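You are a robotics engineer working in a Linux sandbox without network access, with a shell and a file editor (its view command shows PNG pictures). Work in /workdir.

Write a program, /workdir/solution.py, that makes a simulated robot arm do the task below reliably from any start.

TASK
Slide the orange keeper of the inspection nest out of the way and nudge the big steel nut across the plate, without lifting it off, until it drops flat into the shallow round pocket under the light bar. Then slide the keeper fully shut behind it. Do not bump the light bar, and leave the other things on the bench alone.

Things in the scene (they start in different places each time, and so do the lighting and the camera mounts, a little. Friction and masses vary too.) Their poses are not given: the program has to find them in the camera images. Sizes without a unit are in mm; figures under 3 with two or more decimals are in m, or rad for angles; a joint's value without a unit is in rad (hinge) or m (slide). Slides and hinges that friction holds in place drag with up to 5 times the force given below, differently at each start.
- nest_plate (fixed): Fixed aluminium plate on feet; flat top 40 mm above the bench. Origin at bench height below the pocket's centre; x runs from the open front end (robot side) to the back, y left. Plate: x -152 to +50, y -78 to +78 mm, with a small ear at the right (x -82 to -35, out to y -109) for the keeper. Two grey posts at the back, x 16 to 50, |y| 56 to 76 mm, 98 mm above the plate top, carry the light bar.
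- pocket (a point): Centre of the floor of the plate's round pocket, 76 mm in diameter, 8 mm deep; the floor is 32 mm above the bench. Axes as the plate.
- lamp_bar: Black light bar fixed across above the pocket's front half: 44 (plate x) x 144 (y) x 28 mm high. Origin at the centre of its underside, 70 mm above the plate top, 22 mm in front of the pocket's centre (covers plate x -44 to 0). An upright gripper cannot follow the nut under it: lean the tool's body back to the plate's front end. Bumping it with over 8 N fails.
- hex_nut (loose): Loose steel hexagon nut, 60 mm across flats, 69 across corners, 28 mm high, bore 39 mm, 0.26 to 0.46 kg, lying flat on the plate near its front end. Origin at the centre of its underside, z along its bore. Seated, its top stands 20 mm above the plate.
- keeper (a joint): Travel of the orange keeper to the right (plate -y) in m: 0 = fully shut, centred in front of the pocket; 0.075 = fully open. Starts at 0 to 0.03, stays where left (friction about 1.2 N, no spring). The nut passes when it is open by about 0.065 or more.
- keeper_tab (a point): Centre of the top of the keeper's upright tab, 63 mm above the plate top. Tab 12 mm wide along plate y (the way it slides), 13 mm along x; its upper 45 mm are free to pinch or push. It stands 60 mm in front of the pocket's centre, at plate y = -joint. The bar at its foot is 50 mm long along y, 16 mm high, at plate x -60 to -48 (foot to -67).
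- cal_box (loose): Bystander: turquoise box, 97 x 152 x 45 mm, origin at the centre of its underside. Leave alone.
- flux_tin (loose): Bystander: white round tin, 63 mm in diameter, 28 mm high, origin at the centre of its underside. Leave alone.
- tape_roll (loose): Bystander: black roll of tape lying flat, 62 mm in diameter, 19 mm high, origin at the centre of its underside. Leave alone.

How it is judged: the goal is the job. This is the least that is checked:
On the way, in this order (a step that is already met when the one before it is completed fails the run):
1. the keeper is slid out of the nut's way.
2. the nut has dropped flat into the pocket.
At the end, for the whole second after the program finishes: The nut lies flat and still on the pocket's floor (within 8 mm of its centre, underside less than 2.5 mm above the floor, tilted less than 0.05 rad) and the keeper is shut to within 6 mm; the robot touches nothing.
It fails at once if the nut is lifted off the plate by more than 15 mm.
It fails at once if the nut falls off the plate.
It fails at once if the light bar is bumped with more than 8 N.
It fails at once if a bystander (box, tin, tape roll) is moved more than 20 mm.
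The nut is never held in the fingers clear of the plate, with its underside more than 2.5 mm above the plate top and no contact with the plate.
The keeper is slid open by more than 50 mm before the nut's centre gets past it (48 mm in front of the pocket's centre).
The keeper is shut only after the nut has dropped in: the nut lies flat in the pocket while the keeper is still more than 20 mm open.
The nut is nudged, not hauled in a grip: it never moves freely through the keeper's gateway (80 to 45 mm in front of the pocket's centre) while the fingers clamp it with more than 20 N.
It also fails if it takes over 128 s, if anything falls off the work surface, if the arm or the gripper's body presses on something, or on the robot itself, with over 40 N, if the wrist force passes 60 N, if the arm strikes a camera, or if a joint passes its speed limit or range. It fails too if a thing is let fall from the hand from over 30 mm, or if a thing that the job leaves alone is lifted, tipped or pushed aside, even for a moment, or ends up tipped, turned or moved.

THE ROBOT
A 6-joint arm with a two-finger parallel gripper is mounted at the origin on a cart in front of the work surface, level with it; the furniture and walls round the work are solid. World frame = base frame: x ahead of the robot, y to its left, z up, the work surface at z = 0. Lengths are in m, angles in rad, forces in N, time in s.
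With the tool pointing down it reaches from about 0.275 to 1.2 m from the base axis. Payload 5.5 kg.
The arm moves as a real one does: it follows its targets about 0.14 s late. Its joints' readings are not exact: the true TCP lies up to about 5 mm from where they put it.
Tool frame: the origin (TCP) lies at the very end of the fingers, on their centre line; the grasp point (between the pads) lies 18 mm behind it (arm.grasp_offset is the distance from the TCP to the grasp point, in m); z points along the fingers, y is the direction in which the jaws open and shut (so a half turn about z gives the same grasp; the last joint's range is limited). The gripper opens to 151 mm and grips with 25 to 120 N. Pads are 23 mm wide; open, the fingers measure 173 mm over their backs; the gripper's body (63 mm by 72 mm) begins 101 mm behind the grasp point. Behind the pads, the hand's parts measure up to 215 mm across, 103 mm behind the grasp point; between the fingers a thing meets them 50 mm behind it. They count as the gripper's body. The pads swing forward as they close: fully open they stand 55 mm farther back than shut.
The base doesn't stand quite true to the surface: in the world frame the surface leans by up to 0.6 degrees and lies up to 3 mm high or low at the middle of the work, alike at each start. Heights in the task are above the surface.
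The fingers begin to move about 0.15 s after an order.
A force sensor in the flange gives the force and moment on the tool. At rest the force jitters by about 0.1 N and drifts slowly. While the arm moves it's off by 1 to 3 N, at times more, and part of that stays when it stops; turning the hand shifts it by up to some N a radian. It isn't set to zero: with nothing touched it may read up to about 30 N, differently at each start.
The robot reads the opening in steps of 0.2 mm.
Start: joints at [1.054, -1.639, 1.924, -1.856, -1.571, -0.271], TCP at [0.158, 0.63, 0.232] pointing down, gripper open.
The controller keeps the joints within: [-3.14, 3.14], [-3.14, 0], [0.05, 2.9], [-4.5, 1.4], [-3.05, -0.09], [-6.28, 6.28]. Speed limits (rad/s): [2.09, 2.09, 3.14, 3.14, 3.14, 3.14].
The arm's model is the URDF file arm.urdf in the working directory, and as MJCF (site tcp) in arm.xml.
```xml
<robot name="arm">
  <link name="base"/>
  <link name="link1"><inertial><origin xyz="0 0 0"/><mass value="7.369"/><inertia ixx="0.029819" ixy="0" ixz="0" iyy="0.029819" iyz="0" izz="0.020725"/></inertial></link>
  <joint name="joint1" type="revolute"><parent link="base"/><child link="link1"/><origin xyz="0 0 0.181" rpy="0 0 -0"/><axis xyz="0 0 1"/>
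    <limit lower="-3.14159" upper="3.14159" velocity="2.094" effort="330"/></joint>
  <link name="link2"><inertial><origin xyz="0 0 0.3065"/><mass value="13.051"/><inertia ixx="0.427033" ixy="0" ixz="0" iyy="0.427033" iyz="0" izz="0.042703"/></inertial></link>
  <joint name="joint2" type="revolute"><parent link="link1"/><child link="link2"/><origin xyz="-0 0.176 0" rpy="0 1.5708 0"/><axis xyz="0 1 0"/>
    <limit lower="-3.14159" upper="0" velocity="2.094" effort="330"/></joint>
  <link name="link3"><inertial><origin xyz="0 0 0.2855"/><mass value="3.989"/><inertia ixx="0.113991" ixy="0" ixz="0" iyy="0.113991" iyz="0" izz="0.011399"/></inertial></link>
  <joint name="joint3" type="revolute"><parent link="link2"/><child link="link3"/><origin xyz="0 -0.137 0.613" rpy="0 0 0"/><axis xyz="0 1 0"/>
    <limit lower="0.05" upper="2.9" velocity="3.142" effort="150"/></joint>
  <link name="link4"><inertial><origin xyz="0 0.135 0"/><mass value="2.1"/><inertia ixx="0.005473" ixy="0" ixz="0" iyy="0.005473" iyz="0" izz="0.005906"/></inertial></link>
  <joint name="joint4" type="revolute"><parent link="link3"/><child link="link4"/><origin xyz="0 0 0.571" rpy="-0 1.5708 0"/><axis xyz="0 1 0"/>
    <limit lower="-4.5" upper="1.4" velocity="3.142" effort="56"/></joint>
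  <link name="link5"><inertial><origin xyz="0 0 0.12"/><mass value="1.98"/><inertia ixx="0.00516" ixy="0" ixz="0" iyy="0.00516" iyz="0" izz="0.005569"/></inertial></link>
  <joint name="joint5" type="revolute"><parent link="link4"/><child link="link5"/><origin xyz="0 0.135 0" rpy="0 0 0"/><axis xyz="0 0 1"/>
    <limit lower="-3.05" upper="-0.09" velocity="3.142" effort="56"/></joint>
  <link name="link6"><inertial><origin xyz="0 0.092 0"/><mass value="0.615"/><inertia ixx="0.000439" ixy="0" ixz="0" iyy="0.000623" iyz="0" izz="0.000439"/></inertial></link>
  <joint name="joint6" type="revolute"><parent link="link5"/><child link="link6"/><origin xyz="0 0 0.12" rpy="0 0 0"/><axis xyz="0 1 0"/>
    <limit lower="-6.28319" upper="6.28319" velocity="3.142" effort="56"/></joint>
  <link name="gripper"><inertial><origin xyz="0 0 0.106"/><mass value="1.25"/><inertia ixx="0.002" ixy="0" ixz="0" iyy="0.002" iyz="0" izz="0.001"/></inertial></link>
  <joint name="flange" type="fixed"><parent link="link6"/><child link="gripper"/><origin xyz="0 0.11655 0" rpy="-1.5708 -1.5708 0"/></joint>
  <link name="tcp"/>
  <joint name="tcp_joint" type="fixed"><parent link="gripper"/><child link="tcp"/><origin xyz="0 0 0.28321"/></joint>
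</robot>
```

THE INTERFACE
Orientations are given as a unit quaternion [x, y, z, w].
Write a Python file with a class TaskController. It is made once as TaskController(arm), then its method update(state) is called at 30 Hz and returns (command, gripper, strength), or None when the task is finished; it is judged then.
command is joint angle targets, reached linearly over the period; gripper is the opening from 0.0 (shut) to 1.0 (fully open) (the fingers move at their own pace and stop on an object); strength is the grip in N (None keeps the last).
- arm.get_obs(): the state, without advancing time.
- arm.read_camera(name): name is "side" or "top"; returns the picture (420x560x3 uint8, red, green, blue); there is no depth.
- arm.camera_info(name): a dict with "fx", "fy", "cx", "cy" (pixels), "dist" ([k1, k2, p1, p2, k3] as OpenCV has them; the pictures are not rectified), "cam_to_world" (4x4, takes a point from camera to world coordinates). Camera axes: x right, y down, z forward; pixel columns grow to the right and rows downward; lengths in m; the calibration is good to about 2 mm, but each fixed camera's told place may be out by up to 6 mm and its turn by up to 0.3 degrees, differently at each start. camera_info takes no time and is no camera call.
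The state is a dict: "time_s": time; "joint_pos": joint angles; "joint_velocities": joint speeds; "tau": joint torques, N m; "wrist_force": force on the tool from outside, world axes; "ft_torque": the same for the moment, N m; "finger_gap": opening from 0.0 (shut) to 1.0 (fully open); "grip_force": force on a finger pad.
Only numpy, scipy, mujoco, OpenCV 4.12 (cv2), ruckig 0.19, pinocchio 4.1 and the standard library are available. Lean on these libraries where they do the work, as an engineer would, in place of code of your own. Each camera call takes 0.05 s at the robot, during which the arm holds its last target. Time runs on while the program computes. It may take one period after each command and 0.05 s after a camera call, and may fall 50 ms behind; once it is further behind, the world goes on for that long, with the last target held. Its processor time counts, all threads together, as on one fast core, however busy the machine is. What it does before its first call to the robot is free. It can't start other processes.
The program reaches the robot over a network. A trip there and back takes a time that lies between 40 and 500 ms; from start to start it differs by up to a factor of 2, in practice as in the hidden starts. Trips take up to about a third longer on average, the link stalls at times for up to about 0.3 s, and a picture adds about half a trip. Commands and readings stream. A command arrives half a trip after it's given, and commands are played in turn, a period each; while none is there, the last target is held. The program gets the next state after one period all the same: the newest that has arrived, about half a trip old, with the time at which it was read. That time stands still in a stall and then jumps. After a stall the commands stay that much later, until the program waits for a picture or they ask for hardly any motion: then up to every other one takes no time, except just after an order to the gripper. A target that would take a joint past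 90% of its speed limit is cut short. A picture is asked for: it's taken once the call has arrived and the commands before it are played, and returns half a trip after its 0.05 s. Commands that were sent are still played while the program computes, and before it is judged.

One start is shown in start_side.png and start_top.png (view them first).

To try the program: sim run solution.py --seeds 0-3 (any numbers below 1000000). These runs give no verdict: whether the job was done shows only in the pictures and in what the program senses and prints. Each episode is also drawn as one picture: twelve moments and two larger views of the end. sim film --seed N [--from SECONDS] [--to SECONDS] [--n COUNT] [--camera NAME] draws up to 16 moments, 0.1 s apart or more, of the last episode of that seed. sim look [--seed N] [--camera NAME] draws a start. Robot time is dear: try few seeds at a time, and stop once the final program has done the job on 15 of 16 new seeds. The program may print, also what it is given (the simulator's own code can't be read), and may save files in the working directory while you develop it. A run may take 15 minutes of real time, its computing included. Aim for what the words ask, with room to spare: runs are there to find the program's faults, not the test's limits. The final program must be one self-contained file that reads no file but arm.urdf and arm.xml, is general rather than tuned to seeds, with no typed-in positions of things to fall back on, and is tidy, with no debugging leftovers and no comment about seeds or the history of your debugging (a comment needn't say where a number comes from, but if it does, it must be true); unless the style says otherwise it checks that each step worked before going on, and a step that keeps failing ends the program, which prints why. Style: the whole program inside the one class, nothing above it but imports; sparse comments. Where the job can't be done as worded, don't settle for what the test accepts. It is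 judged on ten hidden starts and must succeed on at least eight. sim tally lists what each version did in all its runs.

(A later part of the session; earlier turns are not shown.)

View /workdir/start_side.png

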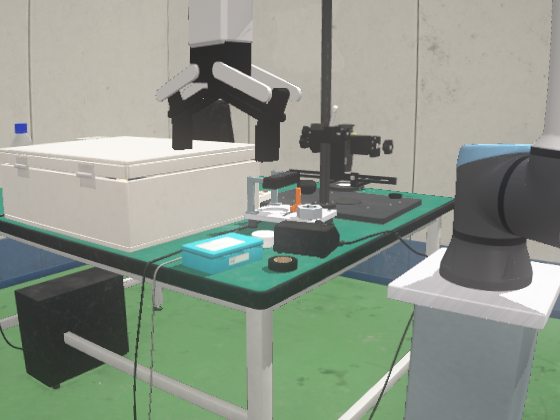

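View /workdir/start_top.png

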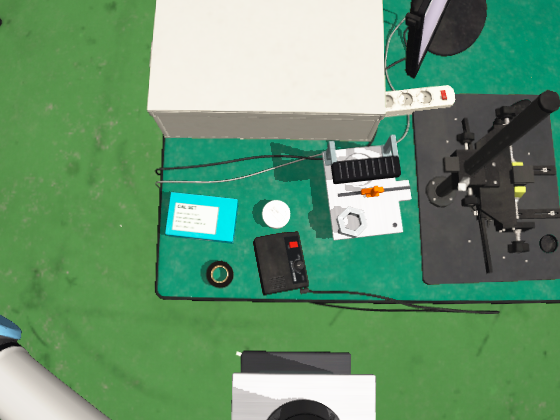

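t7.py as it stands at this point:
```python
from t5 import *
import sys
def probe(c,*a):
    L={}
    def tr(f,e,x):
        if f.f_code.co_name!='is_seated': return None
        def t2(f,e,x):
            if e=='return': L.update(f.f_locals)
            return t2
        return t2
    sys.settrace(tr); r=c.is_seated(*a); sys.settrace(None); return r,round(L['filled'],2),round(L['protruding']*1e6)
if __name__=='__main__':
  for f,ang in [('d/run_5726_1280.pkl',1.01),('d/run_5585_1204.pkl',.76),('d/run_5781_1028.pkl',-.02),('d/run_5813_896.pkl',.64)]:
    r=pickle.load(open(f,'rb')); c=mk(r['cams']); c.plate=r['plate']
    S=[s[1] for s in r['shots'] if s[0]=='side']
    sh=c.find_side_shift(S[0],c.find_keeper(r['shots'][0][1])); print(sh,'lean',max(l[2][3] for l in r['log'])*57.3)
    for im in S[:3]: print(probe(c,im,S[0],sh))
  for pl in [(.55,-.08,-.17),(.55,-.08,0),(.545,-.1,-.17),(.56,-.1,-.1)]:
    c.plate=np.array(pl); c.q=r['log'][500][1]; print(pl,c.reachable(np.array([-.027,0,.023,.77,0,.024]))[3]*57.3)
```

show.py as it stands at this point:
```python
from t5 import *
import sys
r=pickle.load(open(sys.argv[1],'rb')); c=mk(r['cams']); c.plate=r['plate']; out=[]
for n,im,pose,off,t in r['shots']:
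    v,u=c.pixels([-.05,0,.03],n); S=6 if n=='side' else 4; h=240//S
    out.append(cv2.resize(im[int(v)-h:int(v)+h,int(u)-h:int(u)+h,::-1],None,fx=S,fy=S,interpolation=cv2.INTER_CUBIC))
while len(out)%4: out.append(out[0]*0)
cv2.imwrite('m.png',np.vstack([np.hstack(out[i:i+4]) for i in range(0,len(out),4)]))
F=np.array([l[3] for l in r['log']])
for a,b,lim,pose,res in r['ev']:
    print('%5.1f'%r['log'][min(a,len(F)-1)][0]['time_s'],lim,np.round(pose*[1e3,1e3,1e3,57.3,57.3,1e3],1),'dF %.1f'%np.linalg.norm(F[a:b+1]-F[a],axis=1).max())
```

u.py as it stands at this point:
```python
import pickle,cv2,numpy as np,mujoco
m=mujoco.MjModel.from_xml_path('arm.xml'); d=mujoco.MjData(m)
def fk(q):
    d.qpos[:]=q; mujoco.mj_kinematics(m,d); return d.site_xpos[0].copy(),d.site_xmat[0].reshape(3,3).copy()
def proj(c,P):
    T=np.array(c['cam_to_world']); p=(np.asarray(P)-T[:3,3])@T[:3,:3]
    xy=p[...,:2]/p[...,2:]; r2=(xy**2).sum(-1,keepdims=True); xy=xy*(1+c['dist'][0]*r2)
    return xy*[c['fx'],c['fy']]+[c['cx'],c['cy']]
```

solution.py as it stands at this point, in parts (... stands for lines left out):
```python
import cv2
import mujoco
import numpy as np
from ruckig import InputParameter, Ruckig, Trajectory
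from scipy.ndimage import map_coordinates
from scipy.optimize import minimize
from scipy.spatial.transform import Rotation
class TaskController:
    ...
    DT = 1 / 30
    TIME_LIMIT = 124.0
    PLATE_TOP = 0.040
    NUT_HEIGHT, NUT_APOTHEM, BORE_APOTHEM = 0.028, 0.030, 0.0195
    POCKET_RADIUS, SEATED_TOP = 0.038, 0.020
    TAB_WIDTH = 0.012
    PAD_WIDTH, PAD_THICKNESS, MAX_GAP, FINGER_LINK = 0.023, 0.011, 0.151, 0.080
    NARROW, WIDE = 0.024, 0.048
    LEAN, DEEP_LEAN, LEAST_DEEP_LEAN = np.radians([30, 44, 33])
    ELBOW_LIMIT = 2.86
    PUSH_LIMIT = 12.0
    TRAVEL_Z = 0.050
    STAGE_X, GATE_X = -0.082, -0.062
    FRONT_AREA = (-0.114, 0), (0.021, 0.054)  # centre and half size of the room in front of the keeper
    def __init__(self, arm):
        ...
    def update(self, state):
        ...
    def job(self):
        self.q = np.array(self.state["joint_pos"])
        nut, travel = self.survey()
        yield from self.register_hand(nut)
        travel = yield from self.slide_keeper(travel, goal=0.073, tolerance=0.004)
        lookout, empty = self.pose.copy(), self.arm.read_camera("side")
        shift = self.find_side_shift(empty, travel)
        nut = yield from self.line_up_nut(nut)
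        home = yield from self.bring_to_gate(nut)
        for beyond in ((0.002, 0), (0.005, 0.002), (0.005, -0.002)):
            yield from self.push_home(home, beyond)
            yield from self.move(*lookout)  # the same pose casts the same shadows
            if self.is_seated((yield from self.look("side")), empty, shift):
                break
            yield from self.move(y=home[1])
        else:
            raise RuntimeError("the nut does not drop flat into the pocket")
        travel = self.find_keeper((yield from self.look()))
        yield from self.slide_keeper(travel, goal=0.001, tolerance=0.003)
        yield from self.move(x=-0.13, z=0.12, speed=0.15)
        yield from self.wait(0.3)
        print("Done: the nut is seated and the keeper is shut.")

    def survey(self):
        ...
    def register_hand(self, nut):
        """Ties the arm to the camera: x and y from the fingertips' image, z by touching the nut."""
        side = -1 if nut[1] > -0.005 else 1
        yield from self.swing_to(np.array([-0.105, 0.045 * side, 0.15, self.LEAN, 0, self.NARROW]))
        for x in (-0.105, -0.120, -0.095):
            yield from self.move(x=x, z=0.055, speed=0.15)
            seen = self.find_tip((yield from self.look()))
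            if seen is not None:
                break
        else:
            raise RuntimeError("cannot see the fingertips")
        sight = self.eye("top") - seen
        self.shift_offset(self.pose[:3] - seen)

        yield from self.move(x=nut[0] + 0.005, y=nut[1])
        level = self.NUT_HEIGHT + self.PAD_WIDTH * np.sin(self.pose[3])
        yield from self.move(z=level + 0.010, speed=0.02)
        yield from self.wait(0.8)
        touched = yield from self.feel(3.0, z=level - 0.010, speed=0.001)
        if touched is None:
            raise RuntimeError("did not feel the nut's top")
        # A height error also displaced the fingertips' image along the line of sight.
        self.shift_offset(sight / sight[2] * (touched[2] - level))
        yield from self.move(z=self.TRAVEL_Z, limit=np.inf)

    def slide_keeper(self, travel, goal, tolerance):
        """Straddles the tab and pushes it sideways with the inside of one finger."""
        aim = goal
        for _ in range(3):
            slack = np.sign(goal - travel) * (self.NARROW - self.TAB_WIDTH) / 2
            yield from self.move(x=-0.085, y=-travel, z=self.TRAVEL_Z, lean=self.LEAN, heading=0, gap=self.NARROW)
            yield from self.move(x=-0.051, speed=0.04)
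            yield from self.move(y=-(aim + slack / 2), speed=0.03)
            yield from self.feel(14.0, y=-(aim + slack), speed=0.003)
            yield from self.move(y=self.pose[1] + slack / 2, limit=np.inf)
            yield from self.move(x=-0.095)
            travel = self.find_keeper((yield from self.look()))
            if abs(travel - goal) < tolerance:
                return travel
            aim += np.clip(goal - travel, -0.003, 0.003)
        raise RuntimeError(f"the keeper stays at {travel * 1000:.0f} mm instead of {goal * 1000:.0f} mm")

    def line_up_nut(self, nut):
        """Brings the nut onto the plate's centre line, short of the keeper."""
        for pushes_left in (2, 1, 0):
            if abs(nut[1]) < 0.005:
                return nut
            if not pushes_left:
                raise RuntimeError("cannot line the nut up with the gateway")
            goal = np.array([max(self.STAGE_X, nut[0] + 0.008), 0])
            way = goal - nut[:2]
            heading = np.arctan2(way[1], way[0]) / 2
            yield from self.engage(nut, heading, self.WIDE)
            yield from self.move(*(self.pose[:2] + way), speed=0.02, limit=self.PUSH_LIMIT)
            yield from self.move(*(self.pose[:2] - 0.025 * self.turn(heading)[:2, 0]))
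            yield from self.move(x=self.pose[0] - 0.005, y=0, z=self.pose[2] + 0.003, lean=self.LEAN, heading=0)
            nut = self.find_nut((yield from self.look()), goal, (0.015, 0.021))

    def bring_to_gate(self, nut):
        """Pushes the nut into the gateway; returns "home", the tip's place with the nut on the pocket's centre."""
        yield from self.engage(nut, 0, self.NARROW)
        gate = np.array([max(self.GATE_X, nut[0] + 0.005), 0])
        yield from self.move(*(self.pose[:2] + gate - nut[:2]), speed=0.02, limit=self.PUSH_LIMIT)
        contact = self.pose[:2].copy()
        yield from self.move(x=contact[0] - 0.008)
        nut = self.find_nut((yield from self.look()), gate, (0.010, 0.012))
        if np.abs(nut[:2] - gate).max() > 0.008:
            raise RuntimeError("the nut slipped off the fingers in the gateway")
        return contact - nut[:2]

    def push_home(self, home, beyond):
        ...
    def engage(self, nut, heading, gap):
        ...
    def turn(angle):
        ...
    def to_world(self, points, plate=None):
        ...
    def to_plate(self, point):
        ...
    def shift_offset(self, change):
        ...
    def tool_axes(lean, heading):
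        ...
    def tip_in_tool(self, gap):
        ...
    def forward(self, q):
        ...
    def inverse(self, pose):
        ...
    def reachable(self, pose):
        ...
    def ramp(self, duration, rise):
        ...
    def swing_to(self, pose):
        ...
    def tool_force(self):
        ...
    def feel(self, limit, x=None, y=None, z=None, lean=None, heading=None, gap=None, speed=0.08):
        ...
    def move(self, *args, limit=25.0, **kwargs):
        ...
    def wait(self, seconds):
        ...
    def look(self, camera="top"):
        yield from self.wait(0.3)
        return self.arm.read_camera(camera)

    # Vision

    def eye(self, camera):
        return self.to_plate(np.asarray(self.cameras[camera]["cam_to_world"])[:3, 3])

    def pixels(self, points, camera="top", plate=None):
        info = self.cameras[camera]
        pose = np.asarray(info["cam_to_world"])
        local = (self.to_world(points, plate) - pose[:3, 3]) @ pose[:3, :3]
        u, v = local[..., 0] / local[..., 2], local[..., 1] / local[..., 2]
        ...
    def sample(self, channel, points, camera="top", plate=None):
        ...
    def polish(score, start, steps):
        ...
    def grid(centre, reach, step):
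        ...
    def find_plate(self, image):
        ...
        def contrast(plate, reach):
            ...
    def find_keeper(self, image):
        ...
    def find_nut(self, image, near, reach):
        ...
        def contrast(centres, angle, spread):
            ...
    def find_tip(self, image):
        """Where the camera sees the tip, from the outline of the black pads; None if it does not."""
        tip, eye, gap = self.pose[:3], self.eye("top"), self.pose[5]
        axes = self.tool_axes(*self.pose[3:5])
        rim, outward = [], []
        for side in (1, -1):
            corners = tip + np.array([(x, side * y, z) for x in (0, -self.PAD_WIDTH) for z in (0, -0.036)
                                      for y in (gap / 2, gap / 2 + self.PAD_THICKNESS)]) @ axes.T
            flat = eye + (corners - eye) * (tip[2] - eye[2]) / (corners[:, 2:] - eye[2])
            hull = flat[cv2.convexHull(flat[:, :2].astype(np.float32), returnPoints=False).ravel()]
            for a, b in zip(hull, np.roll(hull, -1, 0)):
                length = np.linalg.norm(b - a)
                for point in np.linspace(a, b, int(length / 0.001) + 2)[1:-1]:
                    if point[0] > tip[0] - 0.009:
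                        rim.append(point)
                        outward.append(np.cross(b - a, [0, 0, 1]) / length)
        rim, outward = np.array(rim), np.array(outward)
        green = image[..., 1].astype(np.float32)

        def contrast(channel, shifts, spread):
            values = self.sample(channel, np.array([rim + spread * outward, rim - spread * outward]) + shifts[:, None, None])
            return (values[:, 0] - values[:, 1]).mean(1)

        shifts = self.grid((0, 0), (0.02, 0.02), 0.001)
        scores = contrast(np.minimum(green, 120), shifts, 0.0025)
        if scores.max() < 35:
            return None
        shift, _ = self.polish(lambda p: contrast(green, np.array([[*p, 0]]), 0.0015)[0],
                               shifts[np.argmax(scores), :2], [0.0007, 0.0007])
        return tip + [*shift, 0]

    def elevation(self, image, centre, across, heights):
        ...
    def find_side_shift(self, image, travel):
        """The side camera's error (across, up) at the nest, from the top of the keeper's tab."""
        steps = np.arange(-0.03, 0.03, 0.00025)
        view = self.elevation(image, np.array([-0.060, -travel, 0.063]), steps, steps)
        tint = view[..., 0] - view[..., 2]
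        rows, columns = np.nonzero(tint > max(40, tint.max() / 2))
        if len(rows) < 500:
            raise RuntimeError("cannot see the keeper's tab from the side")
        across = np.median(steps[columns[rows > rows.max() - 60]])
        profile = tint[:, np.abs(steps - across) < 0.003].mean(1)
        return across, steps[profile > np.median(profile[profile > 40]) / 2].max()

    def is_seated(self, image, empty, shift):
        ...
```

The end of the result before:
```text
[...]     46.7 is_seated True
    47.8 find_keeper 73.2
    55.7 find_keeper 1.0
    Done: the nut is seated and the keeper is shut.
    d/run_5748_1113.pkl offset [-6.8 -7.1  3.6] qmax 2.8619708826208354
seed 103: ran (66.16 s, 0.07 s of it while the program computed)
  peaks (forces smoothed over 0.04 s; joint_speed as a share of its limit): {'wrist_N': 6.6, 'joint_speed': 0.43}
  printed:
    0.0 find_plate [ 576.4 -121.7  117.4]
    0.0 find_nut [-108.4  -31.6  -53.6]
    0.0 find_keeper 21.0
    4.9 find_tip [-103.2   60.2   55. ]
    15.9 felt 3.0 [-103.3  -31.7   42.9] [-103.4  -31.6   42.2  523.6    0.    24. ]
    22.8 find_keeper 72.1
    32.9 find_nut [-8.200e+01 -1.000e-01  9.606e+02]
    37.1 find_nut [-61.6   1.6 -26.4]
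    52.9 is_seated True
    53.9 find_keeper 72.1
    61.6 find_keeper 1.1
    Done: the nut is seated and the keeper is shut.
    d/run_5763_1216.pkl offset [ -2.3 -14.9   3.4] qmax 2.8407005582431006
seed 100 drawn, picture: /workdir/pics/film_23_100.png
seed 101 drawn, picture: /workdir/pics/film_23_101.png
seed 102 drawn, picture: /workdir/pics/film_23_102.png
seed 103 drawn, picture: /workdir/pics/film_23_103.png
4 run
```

```bash
cd /workdir; cat > show3.py <<'E'
from t7 import *
out=[]
for f in sys.argv[1:]:
    r=pickle.load(open(f,'rb')); c=mk(r['cams']); c.plate=r['plate']
    S=[s[1] for s in r['shots'] if s[0]=='side']; T=[s[1] for s in r['shots'] if s[0]=='top']
    sh=c.find_side_shift(S[0],c.find_keeper(T[2]))
    F=np.array([l[3] for l in r['log']]); P=np.array([l[2] for l in r['log']])
    i=P[:,0].argmax(); a=np.argmax(P[:,0]>-.048); x,_,z,l=P[i,:4]
    print(f,probe(c,S[1],S[0],sh),'lean %.1f'%(l*57.3),'bar gap %.1f'%(-44-(x-.057*np.sin(l)+.0105*np.cos(l))*1e3),'dF under bar %.1f'%np.linalg.norm(F[a:i+40]-F[a],axis=1).max(),'grip',max(l[0]['grip_force'] for l in r['log']))
    for n,im,C in (('side',S[0],0),('side',S[1],0),('side',S[-1],0),('top',T[-1],0)):
        v,u=c.pixels([-.035,0,.03],n); K,h,w=(5,30,45) if n=='side' else (3,50,60)
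        out.append(cv2.resize(im[int(v)-h:int(v)+h,int(u)-w:int(u)+w,::-1],None,fx=K,fy=K,interpolation=cv2.INTER_CUBIC))
cv2.imwrite('m.png',np.vstack([np.hstack(out[i:i+4]) for i in range(0,len(out),4)]))
E
python show3.py $(ls -t d/run_* | head -4); sim film --seed 102 --from 41 --to 44 --n 4 --camera side
```

View /workdir/m.png

```text
d/run_6081_1267.pkl (np.True_, np.float64(0.82), 0) lean 44.0 bar gap 13.2 dF under bar 1.1 grip 2.983935268866844
d/run_5996_1235.pkl (np.True_, np.float64(0.96), 0) lean 44.0 bar gap 12.1 dF under bar 1.4 grip 2.9461793497478084
d/run_5763_1216.pkl (np.True_, np.float64(0.81), 0) lean 44.0 bar gap 15.9 dF under bar 1.6 grip 3.251230119167303
d/run_5748_1113.pkl (np.True_, np.float64(0.91), 0) lean 41.1 bar gap 10.5 dF under bar 2.0 grip 3.6704590520457714
picture: /workdir/pics/part_0_102.png
```

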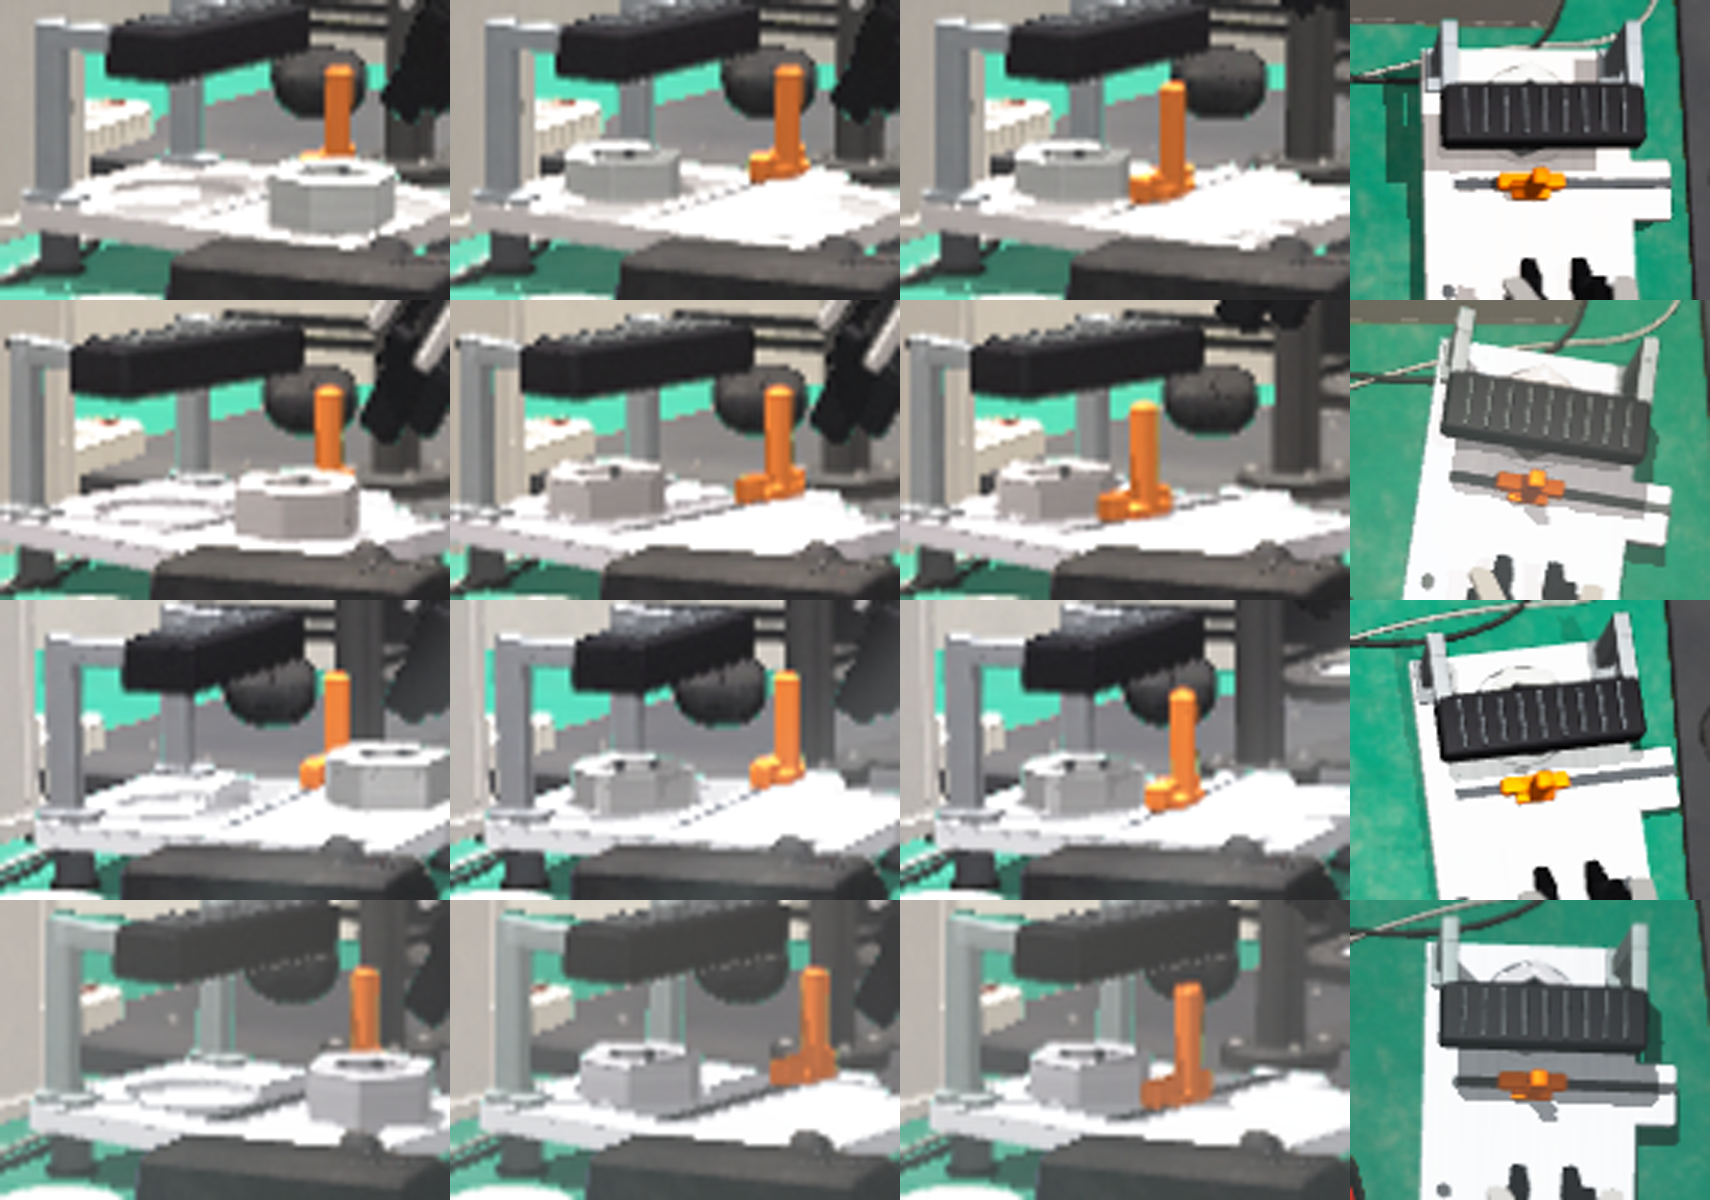

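```bash
cd /workdir; python - <<'E'
s=open('solution.py').read()
def rep(a,b,n=1):
    global s
    assert s.count(a)==n,a
    s=s.replace(a,b)
rep('''        for x in (-0.105, -0.120, -0.095):
            yield from self.move(x=x, z=0.055, speed=0.15)''','''        for x, y in ((-0.105, 0.045), (-0.115, 0.030), (-0.105, 0.015)):
            yield from self.move(x, y * side, 0.055, speed=0.15)''')
rep("(0.02, 0.02), 0.001)","(0.025, 0.025), 0.001)")
rep("np.arange(-0.03, 0.03, 0.00025)","np.arange(-0.036, 0.036, 0.00025)")
rep("travel = self.find_keeper((yield from self.look()))","travel = yield from self.observe(self.find_keeper)",2)
rep("nut = self.find_nut((yield from self.look()), goal,","nut = yield from self.observe(self.find_nut, goal,")
rep("nut = self.find_nut((yield from self.look()), gate,","nut = yield from self.observe(self.find_nut, gate,")
rep('''        return self.arm.read_camera(camera)
''','''        return self.arm.read_camera(camera)

    def observe(self, finder, *args):
        """Runs a finder on a fresh top picture, backing the hand and its shadow away if it fails."""
        for retries_left in (2, 1, 0):
            try:
                return finder((yield from self.look()), *args)
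            except RuntimeError:
                if not retries_left:
                    raise
            yield from self.move(x=self.pose[0] - 0.020)
''')
open('solution.py','w').write(s)
E
python mkdev.py; sed 's/for beyond in ((0.002, 0),/for beyond in ((-0.005, 0),/' dev.py > dev_short.py; sim run dev_short.py --seeds 104; python show3.py $(ls -t d/run_* | head -1); python show.py $(ls -t d/run_* | head -1) | tail -26; sed -n 1,175p solution.py
```

```text
seed 104: ran (78.53 s, 0.06 s of it while the program computed)
  peaks (forces smoothed over 0.04 s; joint_speed as a share of its limit): {'wrist_N': 16.99, 'joint_speed': 0.43}
  printed:
    0.0 find_plate [ 595.5 -108.4 -117.1]
    0.0 find_nut [-115.5   20.4  531.8]
    0.0 find_keeper 19.5
    4.8 find_tip [-112.4  -40.2   55. ]
    15.0 felt 3.0 [-110.4   20.3   42.9] [-110.5   20.4   42.2  523.6    0.    24. ]
    22.4 find_keeper 72.5
    31.9 find_nut [-8.330e+01 -4.000e-01  4.676e+02]
    36.1 find_nut [-6.390e+01  4.000e-01  4.658e+02]
    46.6 is_seated False
    61.9 felt 6.0 [-22.1   1.7  18.8] [-21.    1.8  19.  767.9   0.   24. ]
    65.9 is_seated True
    66.7 find_keeper 72.5
    74.3 find_keeper 1.9
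    Done: the nut is seated and the keeper is shut.
    d/run_5954_1084.pkl offset [ 6.8 -4.5  3.4] qmax 2.862489835418492
seed 104 drawn, picture: /workdir/pics/film_24_104.png
1 run
d/run_5954_1084.pkl (np.False_, np.float64(0.88), 46) lean 44.0 bar gap 9.0 dF under bar 15.8 grip 6.678558623534627
 32.7 25.0 [-127.3   -0.2   16.5   30.     0.    24. ] dF 0.6
 33.1 12.0 [-111.1   -0.2   16.5   30.     0.    24. ] dF 1.0
 34.0 12.0 [-89.8   0.3  16.5  30.    0.   24. ] dF 1.1
 35.4 25.0 [-97.8   0.3  16.5  30.    0.   24. ] dF 1.0
 36.1 25.0 [-97.8   0.3  19.   36.6   0.   24. ] dF 0.8
 37.2 12.0 [-46.   -0.2  19.   41.7   0.   24. ] dF 1.9
 40.1 12.0 [-32.   -0.2  19.   43.4   0.   24. ] dF 1.7
 42.1 6.0 [-31.   -0.2  19.   43.4   0.   24. ] dF 1.3
 43.1 inf [-41.   -0.2  19.   42.3   0.   24. ] dF 0.5
 43.9 25.0 [-105.    -0.2   19.    36.     0.    24. ] dF 1.3
 44.9 25.0 [-95. -76.  50.  30.   0.  24.] dF 1.4
 46.6 25.0 [-95.   -0.2  50.   30.    0.   24. ] dF 1.2
 48.4 25.0 [-95.   -0.2  19.   36.6   0.   24. ] dF 1.1
 49.5 12.0 [-46.   -0.2  19.   41.7   0.   24. ] dF 1.0
 52.2 12.0 [-32.   -0.2  19.   43.4   0.   24. ] dF 0.8
 54.3 6.0 [-21.    1.8  19.   44.    0.   24. ] dF 6.4
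 61.9 inf [-41.    1.8  19.   42.3   0.   24. ] dF 10.3
 63.1 25.0 [-105.     1.8   19.    36.     0.    24. ] dF 1.1
 64.2 25.0 [-95. -76.  50.  30.   0.  24.] dF 2.0
 66.7 25.0 [-85.  -72.5  50.   30.    0.   24. ] dF 0.3
 67.7 25.0 [-51.  -72.5  50.   30.    0.   24. ] dF 1.2
 68.8 25.0 [-51.   2.  50.  30.   0.  24.] dF 4.4
 71.6 14.0 [-51.   5.  50.  30.   0.  24.] dF 1.3
 72.9 inf [-51.   2.  50.  30.   0.  24.] dF 0.5
 73.2 25.0 [-95.   2.  50.  30.   0.  24.] dF 4.6
 74.3 25.0 [-130.    2.  120.   30.    0.   24.] dF 1.7
import cv2
import mujoco
import numpy as np
from ruckig import InputParameter, Ruckig, Trajectory
from scipy.ndimage import map_coordinates
from scipy.optimize import minimize
from scipy.spatial.transform import Rotation


class TaskController:
    """Opens the keeper, nudges the nut home with the fingers as a fork, shuts the keeper.

    Positions are in the plate frame: origin on the plate top above the pocket's centre.
    A hand pose is (x, y, z, lean, heading, gap), where x, y, z is the "tip": the point
    midway between the leading bottom edges of the two pads.
    """

    DT = 1 / 30
    TIME_LIMIT = 124.0
    PLATE_TOP = 0.040
    NUT_HEIGHT, NUT_APOTHEM, BORE_APOTHEM = 0.028, 0.030, 0.0195
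    POCKET_RADIUS, SEATED_TOP = 0.038, 0.020
    TAB_WIDTH = 0.012
    PAD_WIDTH, PAD_THICKNESS, MAX_GAP, FINGER_LINK = 0.023, 0.011, 0.151, 0.080
    NARROW, WIDE = 0.024, 0.048
    LEAN, DEEP_LEAN, LEAST_DEEP_LEAN = np.radians([30, 44, 33])
    ELBOW_LIMIT = 2.86
    PUSH_LIMIT = 12.0
    TRAVEL_Z = 0.050
    STAGE_X, GATE_X = -0.082, -0.062
    FRONT_AREA = (-0.114, 0), (0.021, 0.054)  # centre and half size of the room in front of the keeper

    def __init__(self, arm):
        self.arm = arm
        self.model = mujoco.MjModel.from_xml_path("arm.xml")
        self.data = mujoco.MjData(self.model)
        self.cameras = {name: arm.camera_info(name) for name in ("top", "side")}
        self.plate = None
        self.offset = np.zeros(3)  # where the arm must aim, minus where the camera sees the spot
        self.state = self.q = self.pose = None
        self.opening = 1.0
        self.steps = self.job()

    def update(self, state):
        self.state = state
        try:
            if state["time_s"] > self.TIME_LIMIT:
                raise RuntimeError("out of time")
            next(self.steps)
        except StopIteration:
            return None
        except RuntimeError as error:
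            print(f"Stopped: {error}")
            return None
        return self.q, self.opening, 25.0

    # The job

    def job(self):
        self.q = np.array(self.state["joint_pos"])
        nut, travel = self.survey()
        yield from self.register_hand(nut)
        travel = yield from self.slide_keeper(travel, goal=0.073, tolerance=0.004)
        lookout, empty = self.pose.copy(), self.arm.read_camera("side")
        shift = self.find_side_shift(empty, travel)
        nut = yield from self.line_up_nut(nut)
        home = yield from self.bring_to_gate(nut)
        for beyond in ((0.002, 0), (0.005, 0.002), (0.005, -0.002)):
            yield from self.push_home(home, beyond)
            yield from self.move(*lookout)  # the same pose casts the same shadows
            if self.is_seated((yield from self.look("side")), empty, shift):
                break
            yield from self.move(y=home[1])
        else:
            raise RuntimeError("the nut does not drop flat into the pocket")
        travel = yield from self.observe(self.find_keeper)
        yield from self.slide_keeper(travel, goal=0.001, tolerance=0.003)
        yield from self.move(x=-0.13, z=0.12, speed=0.15)
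        yield from self.wait(0.3)
        print("Done: the nut is seated and the keeper is shut.")

    def survey(self):
        for retries_left in (2, 1, 0):
            image = self.arm.read_camera("top")
            try:
                self.plate = self.find_plate(image)
                return self.find_nut(image, *self.FRONT_AREA), self.find_keeper(image)
            except RuntimeError:
                if not retries_left:
                    raise

    def register_hand(self, nut):
        """Ties the arm to the camera: x and y from the fingertips' image, z by touching the nut."""
        side = -1 if nut[1] > -0.005 else 1
        yield from self.swing_to(np.array([-0.105, 0.045 * side, 0.15, self.LEAN, 0, self.NARROW]))
        for x, y in ((-0.105, 0.045), (-0.115, 0.030), (-0.105, 0.015)):
            yield from self.move(x, y * side, 0.055, speed=0.15)
            seen = self.find_tip((yield from self.look()))
            if seen is not None:
                break
        else:
            raise RuntimeError("cannot see the fingertips")
        sight = self.eye("top") - seen
        self.shift_offset(self.pose[:3] - seen)

        yield from self.move(x=nut[0] + 0.005, y=nut[1])
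        level = self.NUT_HEIGHT + self.PAD_WIDTH * np.sin(self.pose[3])
        yield from self.move(z=level + 0.010, speed=0.02)
        yield from self.wait(0.8)
        touched = yield from self.feel(3.0, z=level - 0.010, speed=0.001)
        if touched is None:
            raise RuntimeError("did not feel the nut's top")
        # A height error also displaced the fingertips' image along the line of sight.
        self.shift_offset(sight / sight[2] * (touched[2] - level))
        yield from self.move(z=self.TRAVEL_Z, limit=np.inf)

    def slide_keeper(self, travel, goal, tolerance):
        """Straddles the tab and pushes it sideways with the inside of one finger."""
        aim = goal
        for _ in range(3):
            slack = np.sign(goal - travel) * (self.NARROW - self.TAB_WIDTH) / 2
            yield from self.move(x=-0.085, y=-travel, z=self.TRAVEL_Z, lean=self.LEAN, heading=0, gap=self.NARROW)
            yield from self.move(x=-0.051, speed=0.04)
            yield from self.move(y=-(aim + slack / 2), speed=0.03)
            yield from self.feel(14.0, y=-(aim + slack), speed=0.003)
            yield from self.move(y=self.pose[1] + slack / 2, limit=np.inf)
            yield from self.move(x=-0.095)
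            travel = yield from self.observe(self.find_keeper)
            if abs(travel - goal) < tolerance:
                return travel
            aim += np.clip(goal - travel, -0.003, 0.003)
        raise RuntimeError(f"the keeper stays at {travel * 1000:.0f} mm instead of {goal * 1000:.0f} mm")

    def line_up_nut(self, nut):
        """Brings the nut onto the plate's centre line, short of the keeper."""
        for pushes_left in (2, 1, 0):
            if abs(nut[1]) < 0.005:
                return nut
            if not pushes_left:
                raise RuntimeError("cannot line the nut up with the gateway")
            goal = np.array([max(self.STAGE_X, nut[0] + 0.008), 0])
            way = goal - nut[:2]
            heading = np.arctan2(way[1], way[0]) / 2
            yield from self.engage(nut, heading, self.WIDE)
            yield from self.move(*(self.pose[:2] + way), speed=0.02, limit=self.PUSH_LIMIT)
            yield from self.move(*(self.pose[:2] - 0.025 * self.turn(heading)[:2, 0]))
            yield from self.move(x=self.pose[0] - 0.005, y=0, z=self.pose[2] + 0.003, lean=self.LEAN, heading=0)
            nut = yield from self.observe(self.find_nut, goal, (0.015, 0.021))

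    def bring_to_gate(self, nut):
        """Pushes the nut into the gateway; returns "home", the tip's place with the nut on the pocket's centre."""
        yield from self.engage(nut, 0, self.NARROW)
        gate = np.array([max(self.GATE_X, nut[0] + 0.005), 0])
        yield from self.move(*(self.pose[:2] + gate - nut[:2]), speed=0.02, limit=self.PUSH_LIMIT)
        contact = self.pose[:2].copy()
        yield from self.move(x=contact[0] - 0.008)
        nut = yield from self.observe(self.find_nut, gate, (0.010, 0.012))
        if np.abs(nut[:2] - gate).max() > 0.008:
            raise RuntimeError("the nut slipped off the fingers in the gateway")
        return contact - nut[:2]

    def push_home(self, home, beyond):
        """Pushes the nut under the light bar, leaning back, to just beyond the pocket's centre."""
        lean = self.reachable(np.array([*home, 0.02, self.DEEP_LEAN, 0, self.NARROW]))[3]
        if lean < self.LEAST_DEEP_LEAN:
            raise RuntimeError("the arm cannot lean far enough to pass under the light bar")
        yield from self.move(z=self.PAD_WIDTH * np.sin(lean) + 0.003, lean=lean, speed=0.04)
        yield from self.move(home[0] - 0.020, home[1], lean=lean, speed=0.02, limit=self.PUSH_LIMIT)
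        yield from self.move(x=home[0] - 0.006, lean=lean, speed=0.008, limit=self.PUSH_LIMIT)
        yield from self.feel(6.0, *(home + beyond), lean=lean, speed=0.0015)
        yield from self.move(x=home[0] - 0.015, speed=0.02, limit=np.inf)
        yield from self.move(x=-0.105)

    def engage(self, nut, heading, gap):
        """Brings the fork up to the nut so that both fingers meet it together."""
```

```bash
cd /workdir; python - <<'E'
from u import *
r=pickle.load(open('d/run_5954_1084.pkl','rb')); L=r['log']
i=min(range(len(L)),key=lambda k:abs(L[k][0]['time_s']-60)); j=max(range(i,i+120),key=lambda k:np.linalg.norm(L[k][3]-L[i][3]))
R=fk(L[j][0]['joint_pos'])[1]; f=(L[j][0]['wrist_force']-L[i][0]['wrist_force'])@R; t=(L[j][0]['ft_torque']-L[i][0]['ft_torque'])@R
print(f,t,'lever from flange',(t[1]+.0115*f[2])/f[0])
E
sed -i 's/y=-(aim + slack), speed=0.003/y=-(aim + slack), speed=0.002/' solution.py; sim run solution.py --seeds 200-207
```

```text
[ -5.43007808   1.33557369 -15.27799072] [-0.4436231  -2.08836758  0.01461676] lever from flange 0.4169487876687018
seed 200: ran (61.69 s, 0.07 s of it while the program computed)
  peaks (forces smoothed over 0.04 s; joint_speed as a share of its limit): {'wrist_N': 9.32, 'joint_speed': 0.43}
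  printed:
    Done: the nut is seated and the keeper is shut.
seed 201: ran (58.34 s)
  peaks (forces smoothed over 0.04 s; joint_speed as a share of its limit): {'wrist_N': 5.5, 'joint_speed': 0.43}
  printed:
    Done: the nut is seated and the keeper is shut.
seed 202: ran (59.38 s, 0.07 s of it while the program computed)
  peaks (forces smoothed over 0.04 s; joint_speed as a share of its limit): {'wrist_N': 6.55, 'joint_speed': 0.43}
  printed:
    Done: the nut is seated and the keeper is shut.
seed 203: ran (69.01 s, 0.09 s of it while the program computed)
  peaks (forces smoothed over 0.04 s; joint_speed as a share of its limit): {'wrist_N': 7.29, 'joint_speed': 0.43}
  printed:
    Done: the nut is seated and the keeper is shut.
seed 204: ran (62.92 s, 0.07 s of it while the program computed)
  peaks (forces smoothed over 0.04 s; joint_speed as a share of its limit): {'wrist_N': 5.3, 'joint_speed': 0.43}
  printed:
    Done: the nut is seated and the keeper is shut.
seed 205: ran (67.38 s, 0.13 s of it while the program computed)
  peaks (forces smoothed over 0.04 s; joint_speed as a share of its limit): {'wrist_N': 8.7, 'joint_speed': 0.43}
  printed:
    Done: the nut is seated and the keeper is shut.
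seed 206: ran (66.44 s, 0.07 s of it while the program computed)
  peaks (forces smoothed over 0.04 s; joint_speed as a share of its limit): {'wrist_N': 8.6, 'joint_speed': 0.43}
  printed:
    Done: the nut is seated and the keeper is shut.
seed 207: ran (60.04 s, 0.05 s of it while the program computed)
  peaks (forces smoothed over 0.04 s; joint_speed as a share of its limit): {'wrist_N': 8.42, 'joint_speed': 0.43}
  printed:
    Done: the nut is seated and the keeper is shut.
seed 200 drawn, picture: /workdir/pics/film_32_200.png
seed 201 drawn, picture: /workdir/pics/film_32_201.png
seed 202 drawn, picture: /workdir/pics/film_32_202.png
seed 203 drawn, picture: /workdir/pics/film_32_203.png
seed 204 drawn, picture: /workdir/pics/film_32_204.png
seed 205 drawn, picture: /workdir/pics/film_32_205.png
seed 206 drawn, picture: /workdir/pics/film_32_206.png
seed 207 drawn, picture: /workdir/pics/film_32_207.png
8 run
```

```bash
cd /workdir; sim run solution.py --seeds 208-215 | grep -v drawn; python - <<'E'
import cv2,glob,numpy as np
out=[]
for s in range(200,216):
    im=cv2.imread(sorted(glob.glob(f'pics/film_*_{s}.png'))[-1])
    a=cv2.resize(im[810:940,320:450],(260,260),interpolation=cv2.INTER_CUBIC); b=cv2.resize(im[865:935,845:950],(390,260),interpolation=cv2.INTER_CUBIC)
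    o=cv2.convertScaleAbs(np.hstack([a,b]),alpha=1.3); cv2.putText(o,str(s),(3,18),0,.6,(0,255,255),2); out.append(o)
out+=[out[0]*0]*2
cv2.imwrite('m.png',np.vstack([np.hstack(out[i:i+3]) for i in range(0,18,3)]))
E
sim tally
```

View /workdir/m.png

```text
seed 208: ran (66.83 s, 0.07 s of it while the program computed)
  peaks (forces smoothed over 0.04 s; joint_speed as a share of its limit): {'wrist_N': 7.06, 'joint_speed': 0.43}
  printed:
    Done: the nut is seated and the keeper is shut.
seed 209: ran (67.43 s, 0.07 s of it while the program computed)
  peaks (forces smoothed over 0.04 s; joint_speed as a share of its limit): {'wrist_N': 8.25, 'joint_speed': 0.43}
  printed:
    Done: the nut is seated and the keeper is shut.
seed 210: ran (63.86 s, 0.07 s of it while the program computed)
  peaks (forces smoothed over 0.04 s; joint_speed as a share of its limit): {'wrist_N': 5.84, 'joint_speed': 0.43}
  printed:
    Done: the nut is seated and the keeper is shut.
seed 211: ran (68.1 s, 0.09 s of it while the program computed)
  peaks (forces smoothed over 0.04 s; joint_speed as a share of its limit): {'wrist_N': 6.15, 'joint_speed': 0.43}
  printed:
    Done: the nut is seated and the keeper is shut.
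seed 212: ran (64.89 s)
  peaks (forces smoothed over 0.04 s; joint_speed as a share of its limit): {'wrist_N': 6.17, 'joint_speed': 0.43}
  printed:
    Done: the nut is seated and the keeper is shut.
seed 213: ran (68.21 s, 0.07 s of it while the program computed)
  peaks (forces smoothed over 0.04 s; joint_speed as a share of its limit): {'wrist_N': 8.69, 'joint_speed': 0.43}
  printed:
    Done: the nut is seated and the keeper is shut.
seed 214: ran (66.61 s, 0.09 s of it while the program computed)
  peaks (forces smoothed over 0.04 s; joint_speed as a share of its limit): {'wrist_N': 6.33, 'joint_speed': 0.43}
  printed:
    Done: the nut is seated and the keeper is shut.
seed 215: ran (66.94 s, 0.09 s of it while the program computed)
  peaks (forces smoothed over 0.04 s; joint_speed as a share of its limit): {'wrist_N': 7.29, 'joint_speed': 0.43}
  printed:
    Done: the nut is seated and the keeper is shut.
8 run
version 1, probe1.py: 1 runs, on seeds 0; peak wrist force 0 N, highest fall 0 mm, largest shift of a thing to be left alone 0 mm
version 2, probe2.py: 12 runs, on seeds 0-11; peak wrist force 0 N, highest fall 0 mm, largest shift of a thing to be left alone 0 mm
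version 3, probe3.py: 1 runs, on seeds 0; peak wrist force 33 N, highest fall 0 mm, largest shift of a thing to be left alone 0 mm
version 4, dev.py: 1 runs, on seeds 0; peak wrist force 6 N, highest fall 0 mm, largest shift of a thing to be left alone 0 mm
version 5, dev_short.py: 4 runs, on seeds 1,11,20,70; peak wrist force 7 N, highest fall 0 mm, largest shift of a thing to be left alone 0 mm
version 6, dev.py: 4 runs, on seeds 100-103; peak wrist force 7 N, highest fall 0 mm, largest shift of a thing to be left alone 0 mm
version 7, dev_short.py: 1 runs, on seeds 104; peak wrist force 17 N, highest fall 0 mm, largest shift of a thing to be left alone 0 mm
version 8, solution.py as it stands: 16 runs, on seeds 200-215; peak wrist force 9 N, highest fall 0 mm, largest shift of a thing to be left alone 0 mm
```

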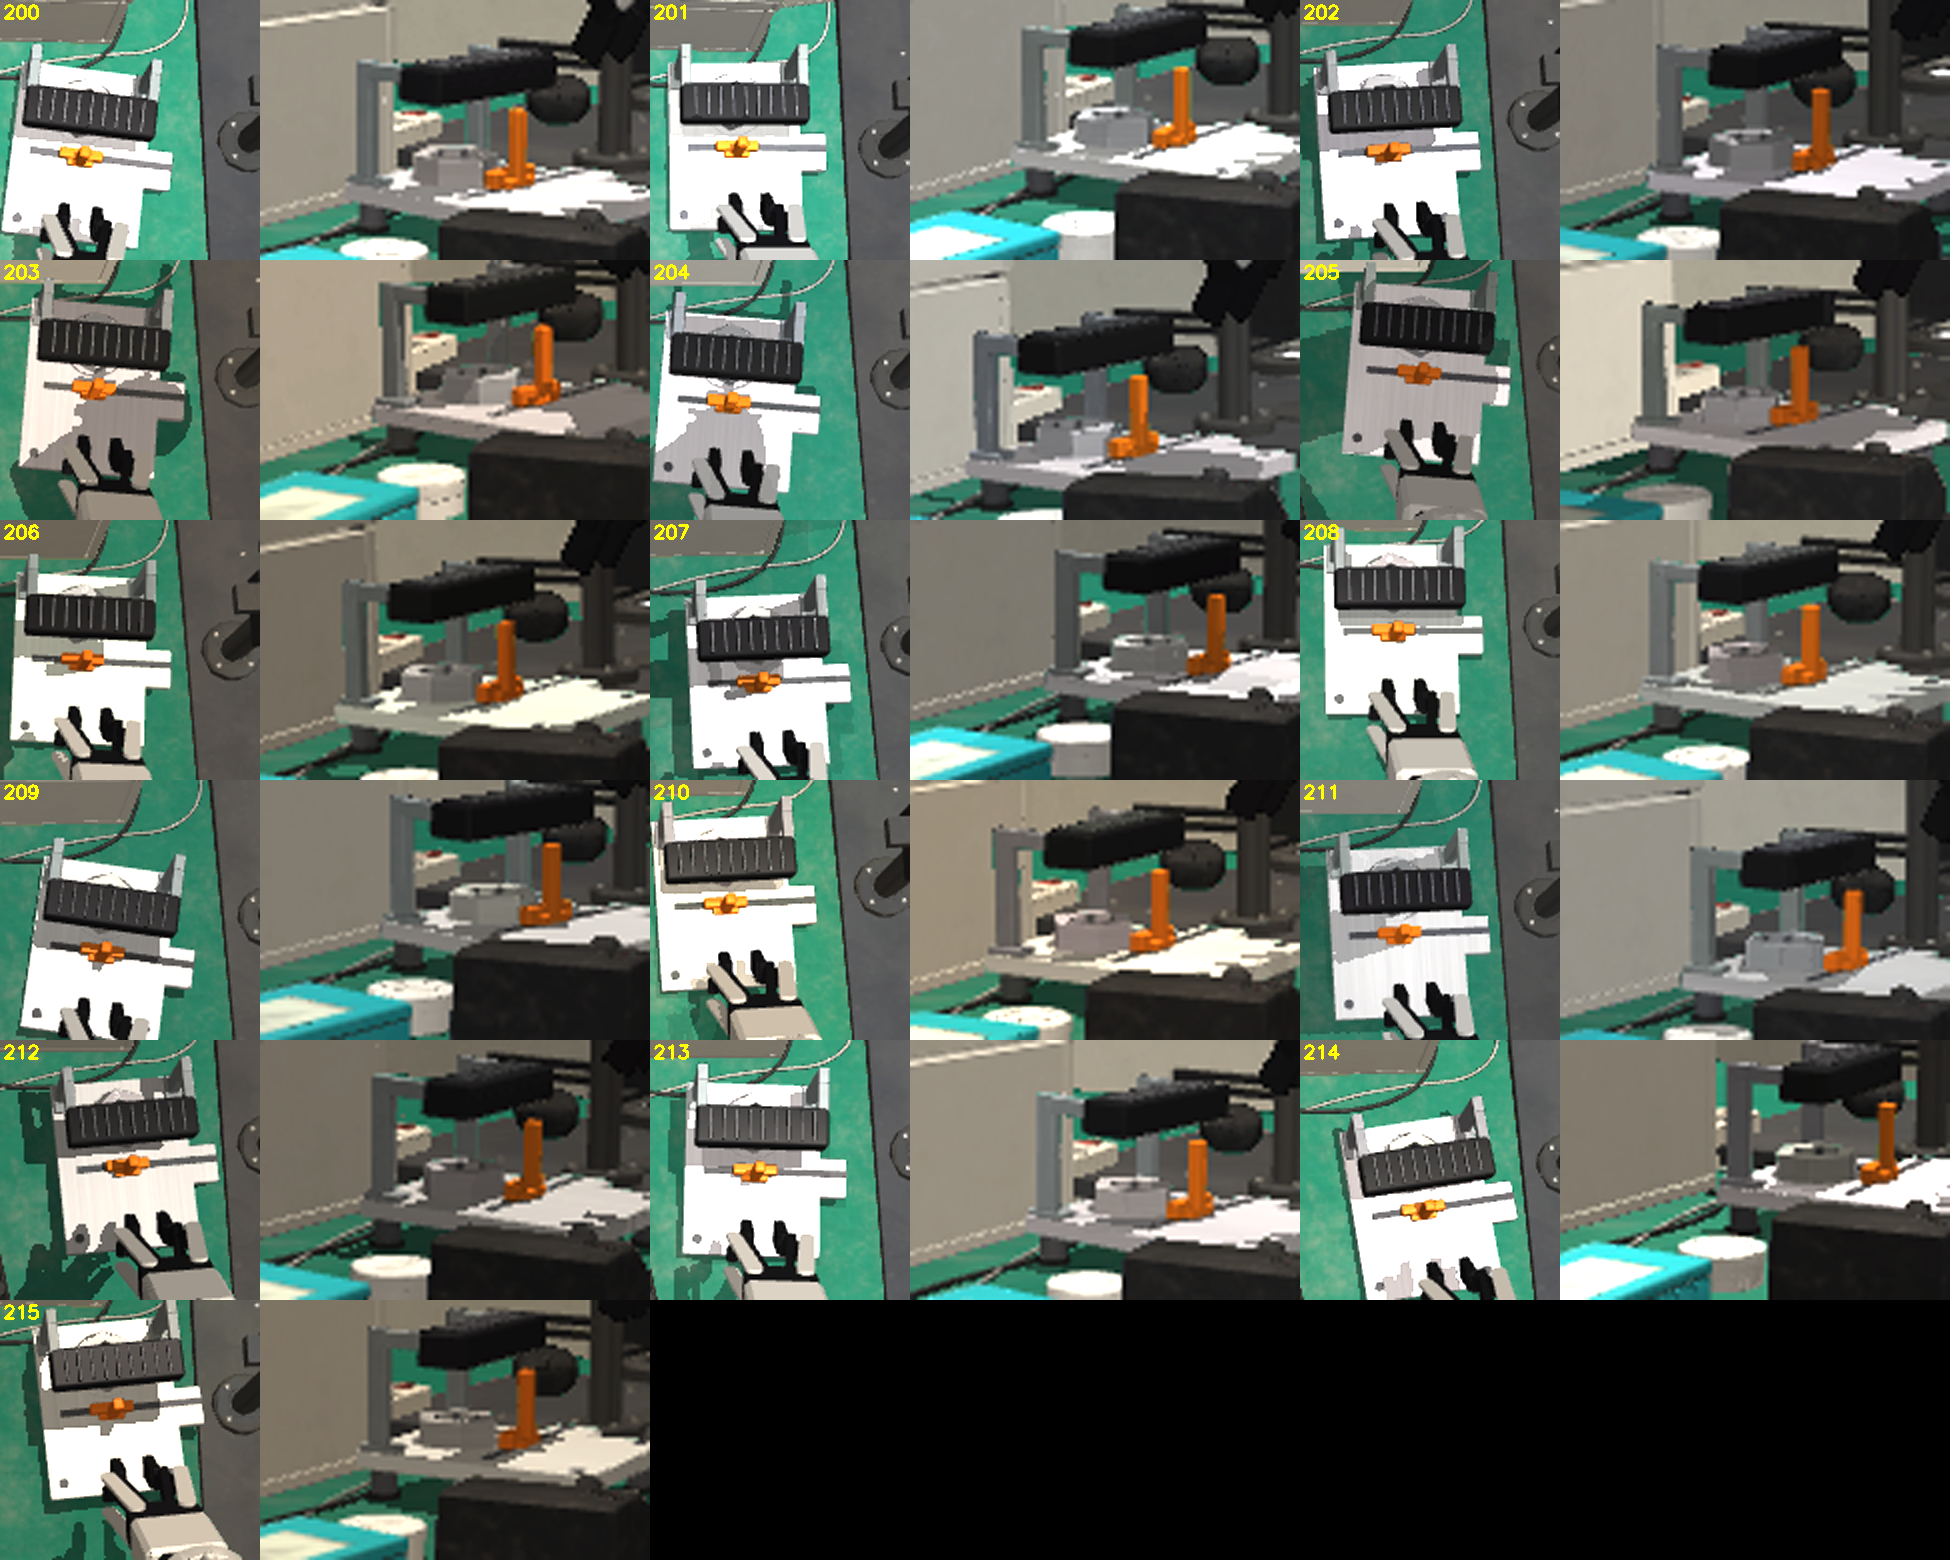

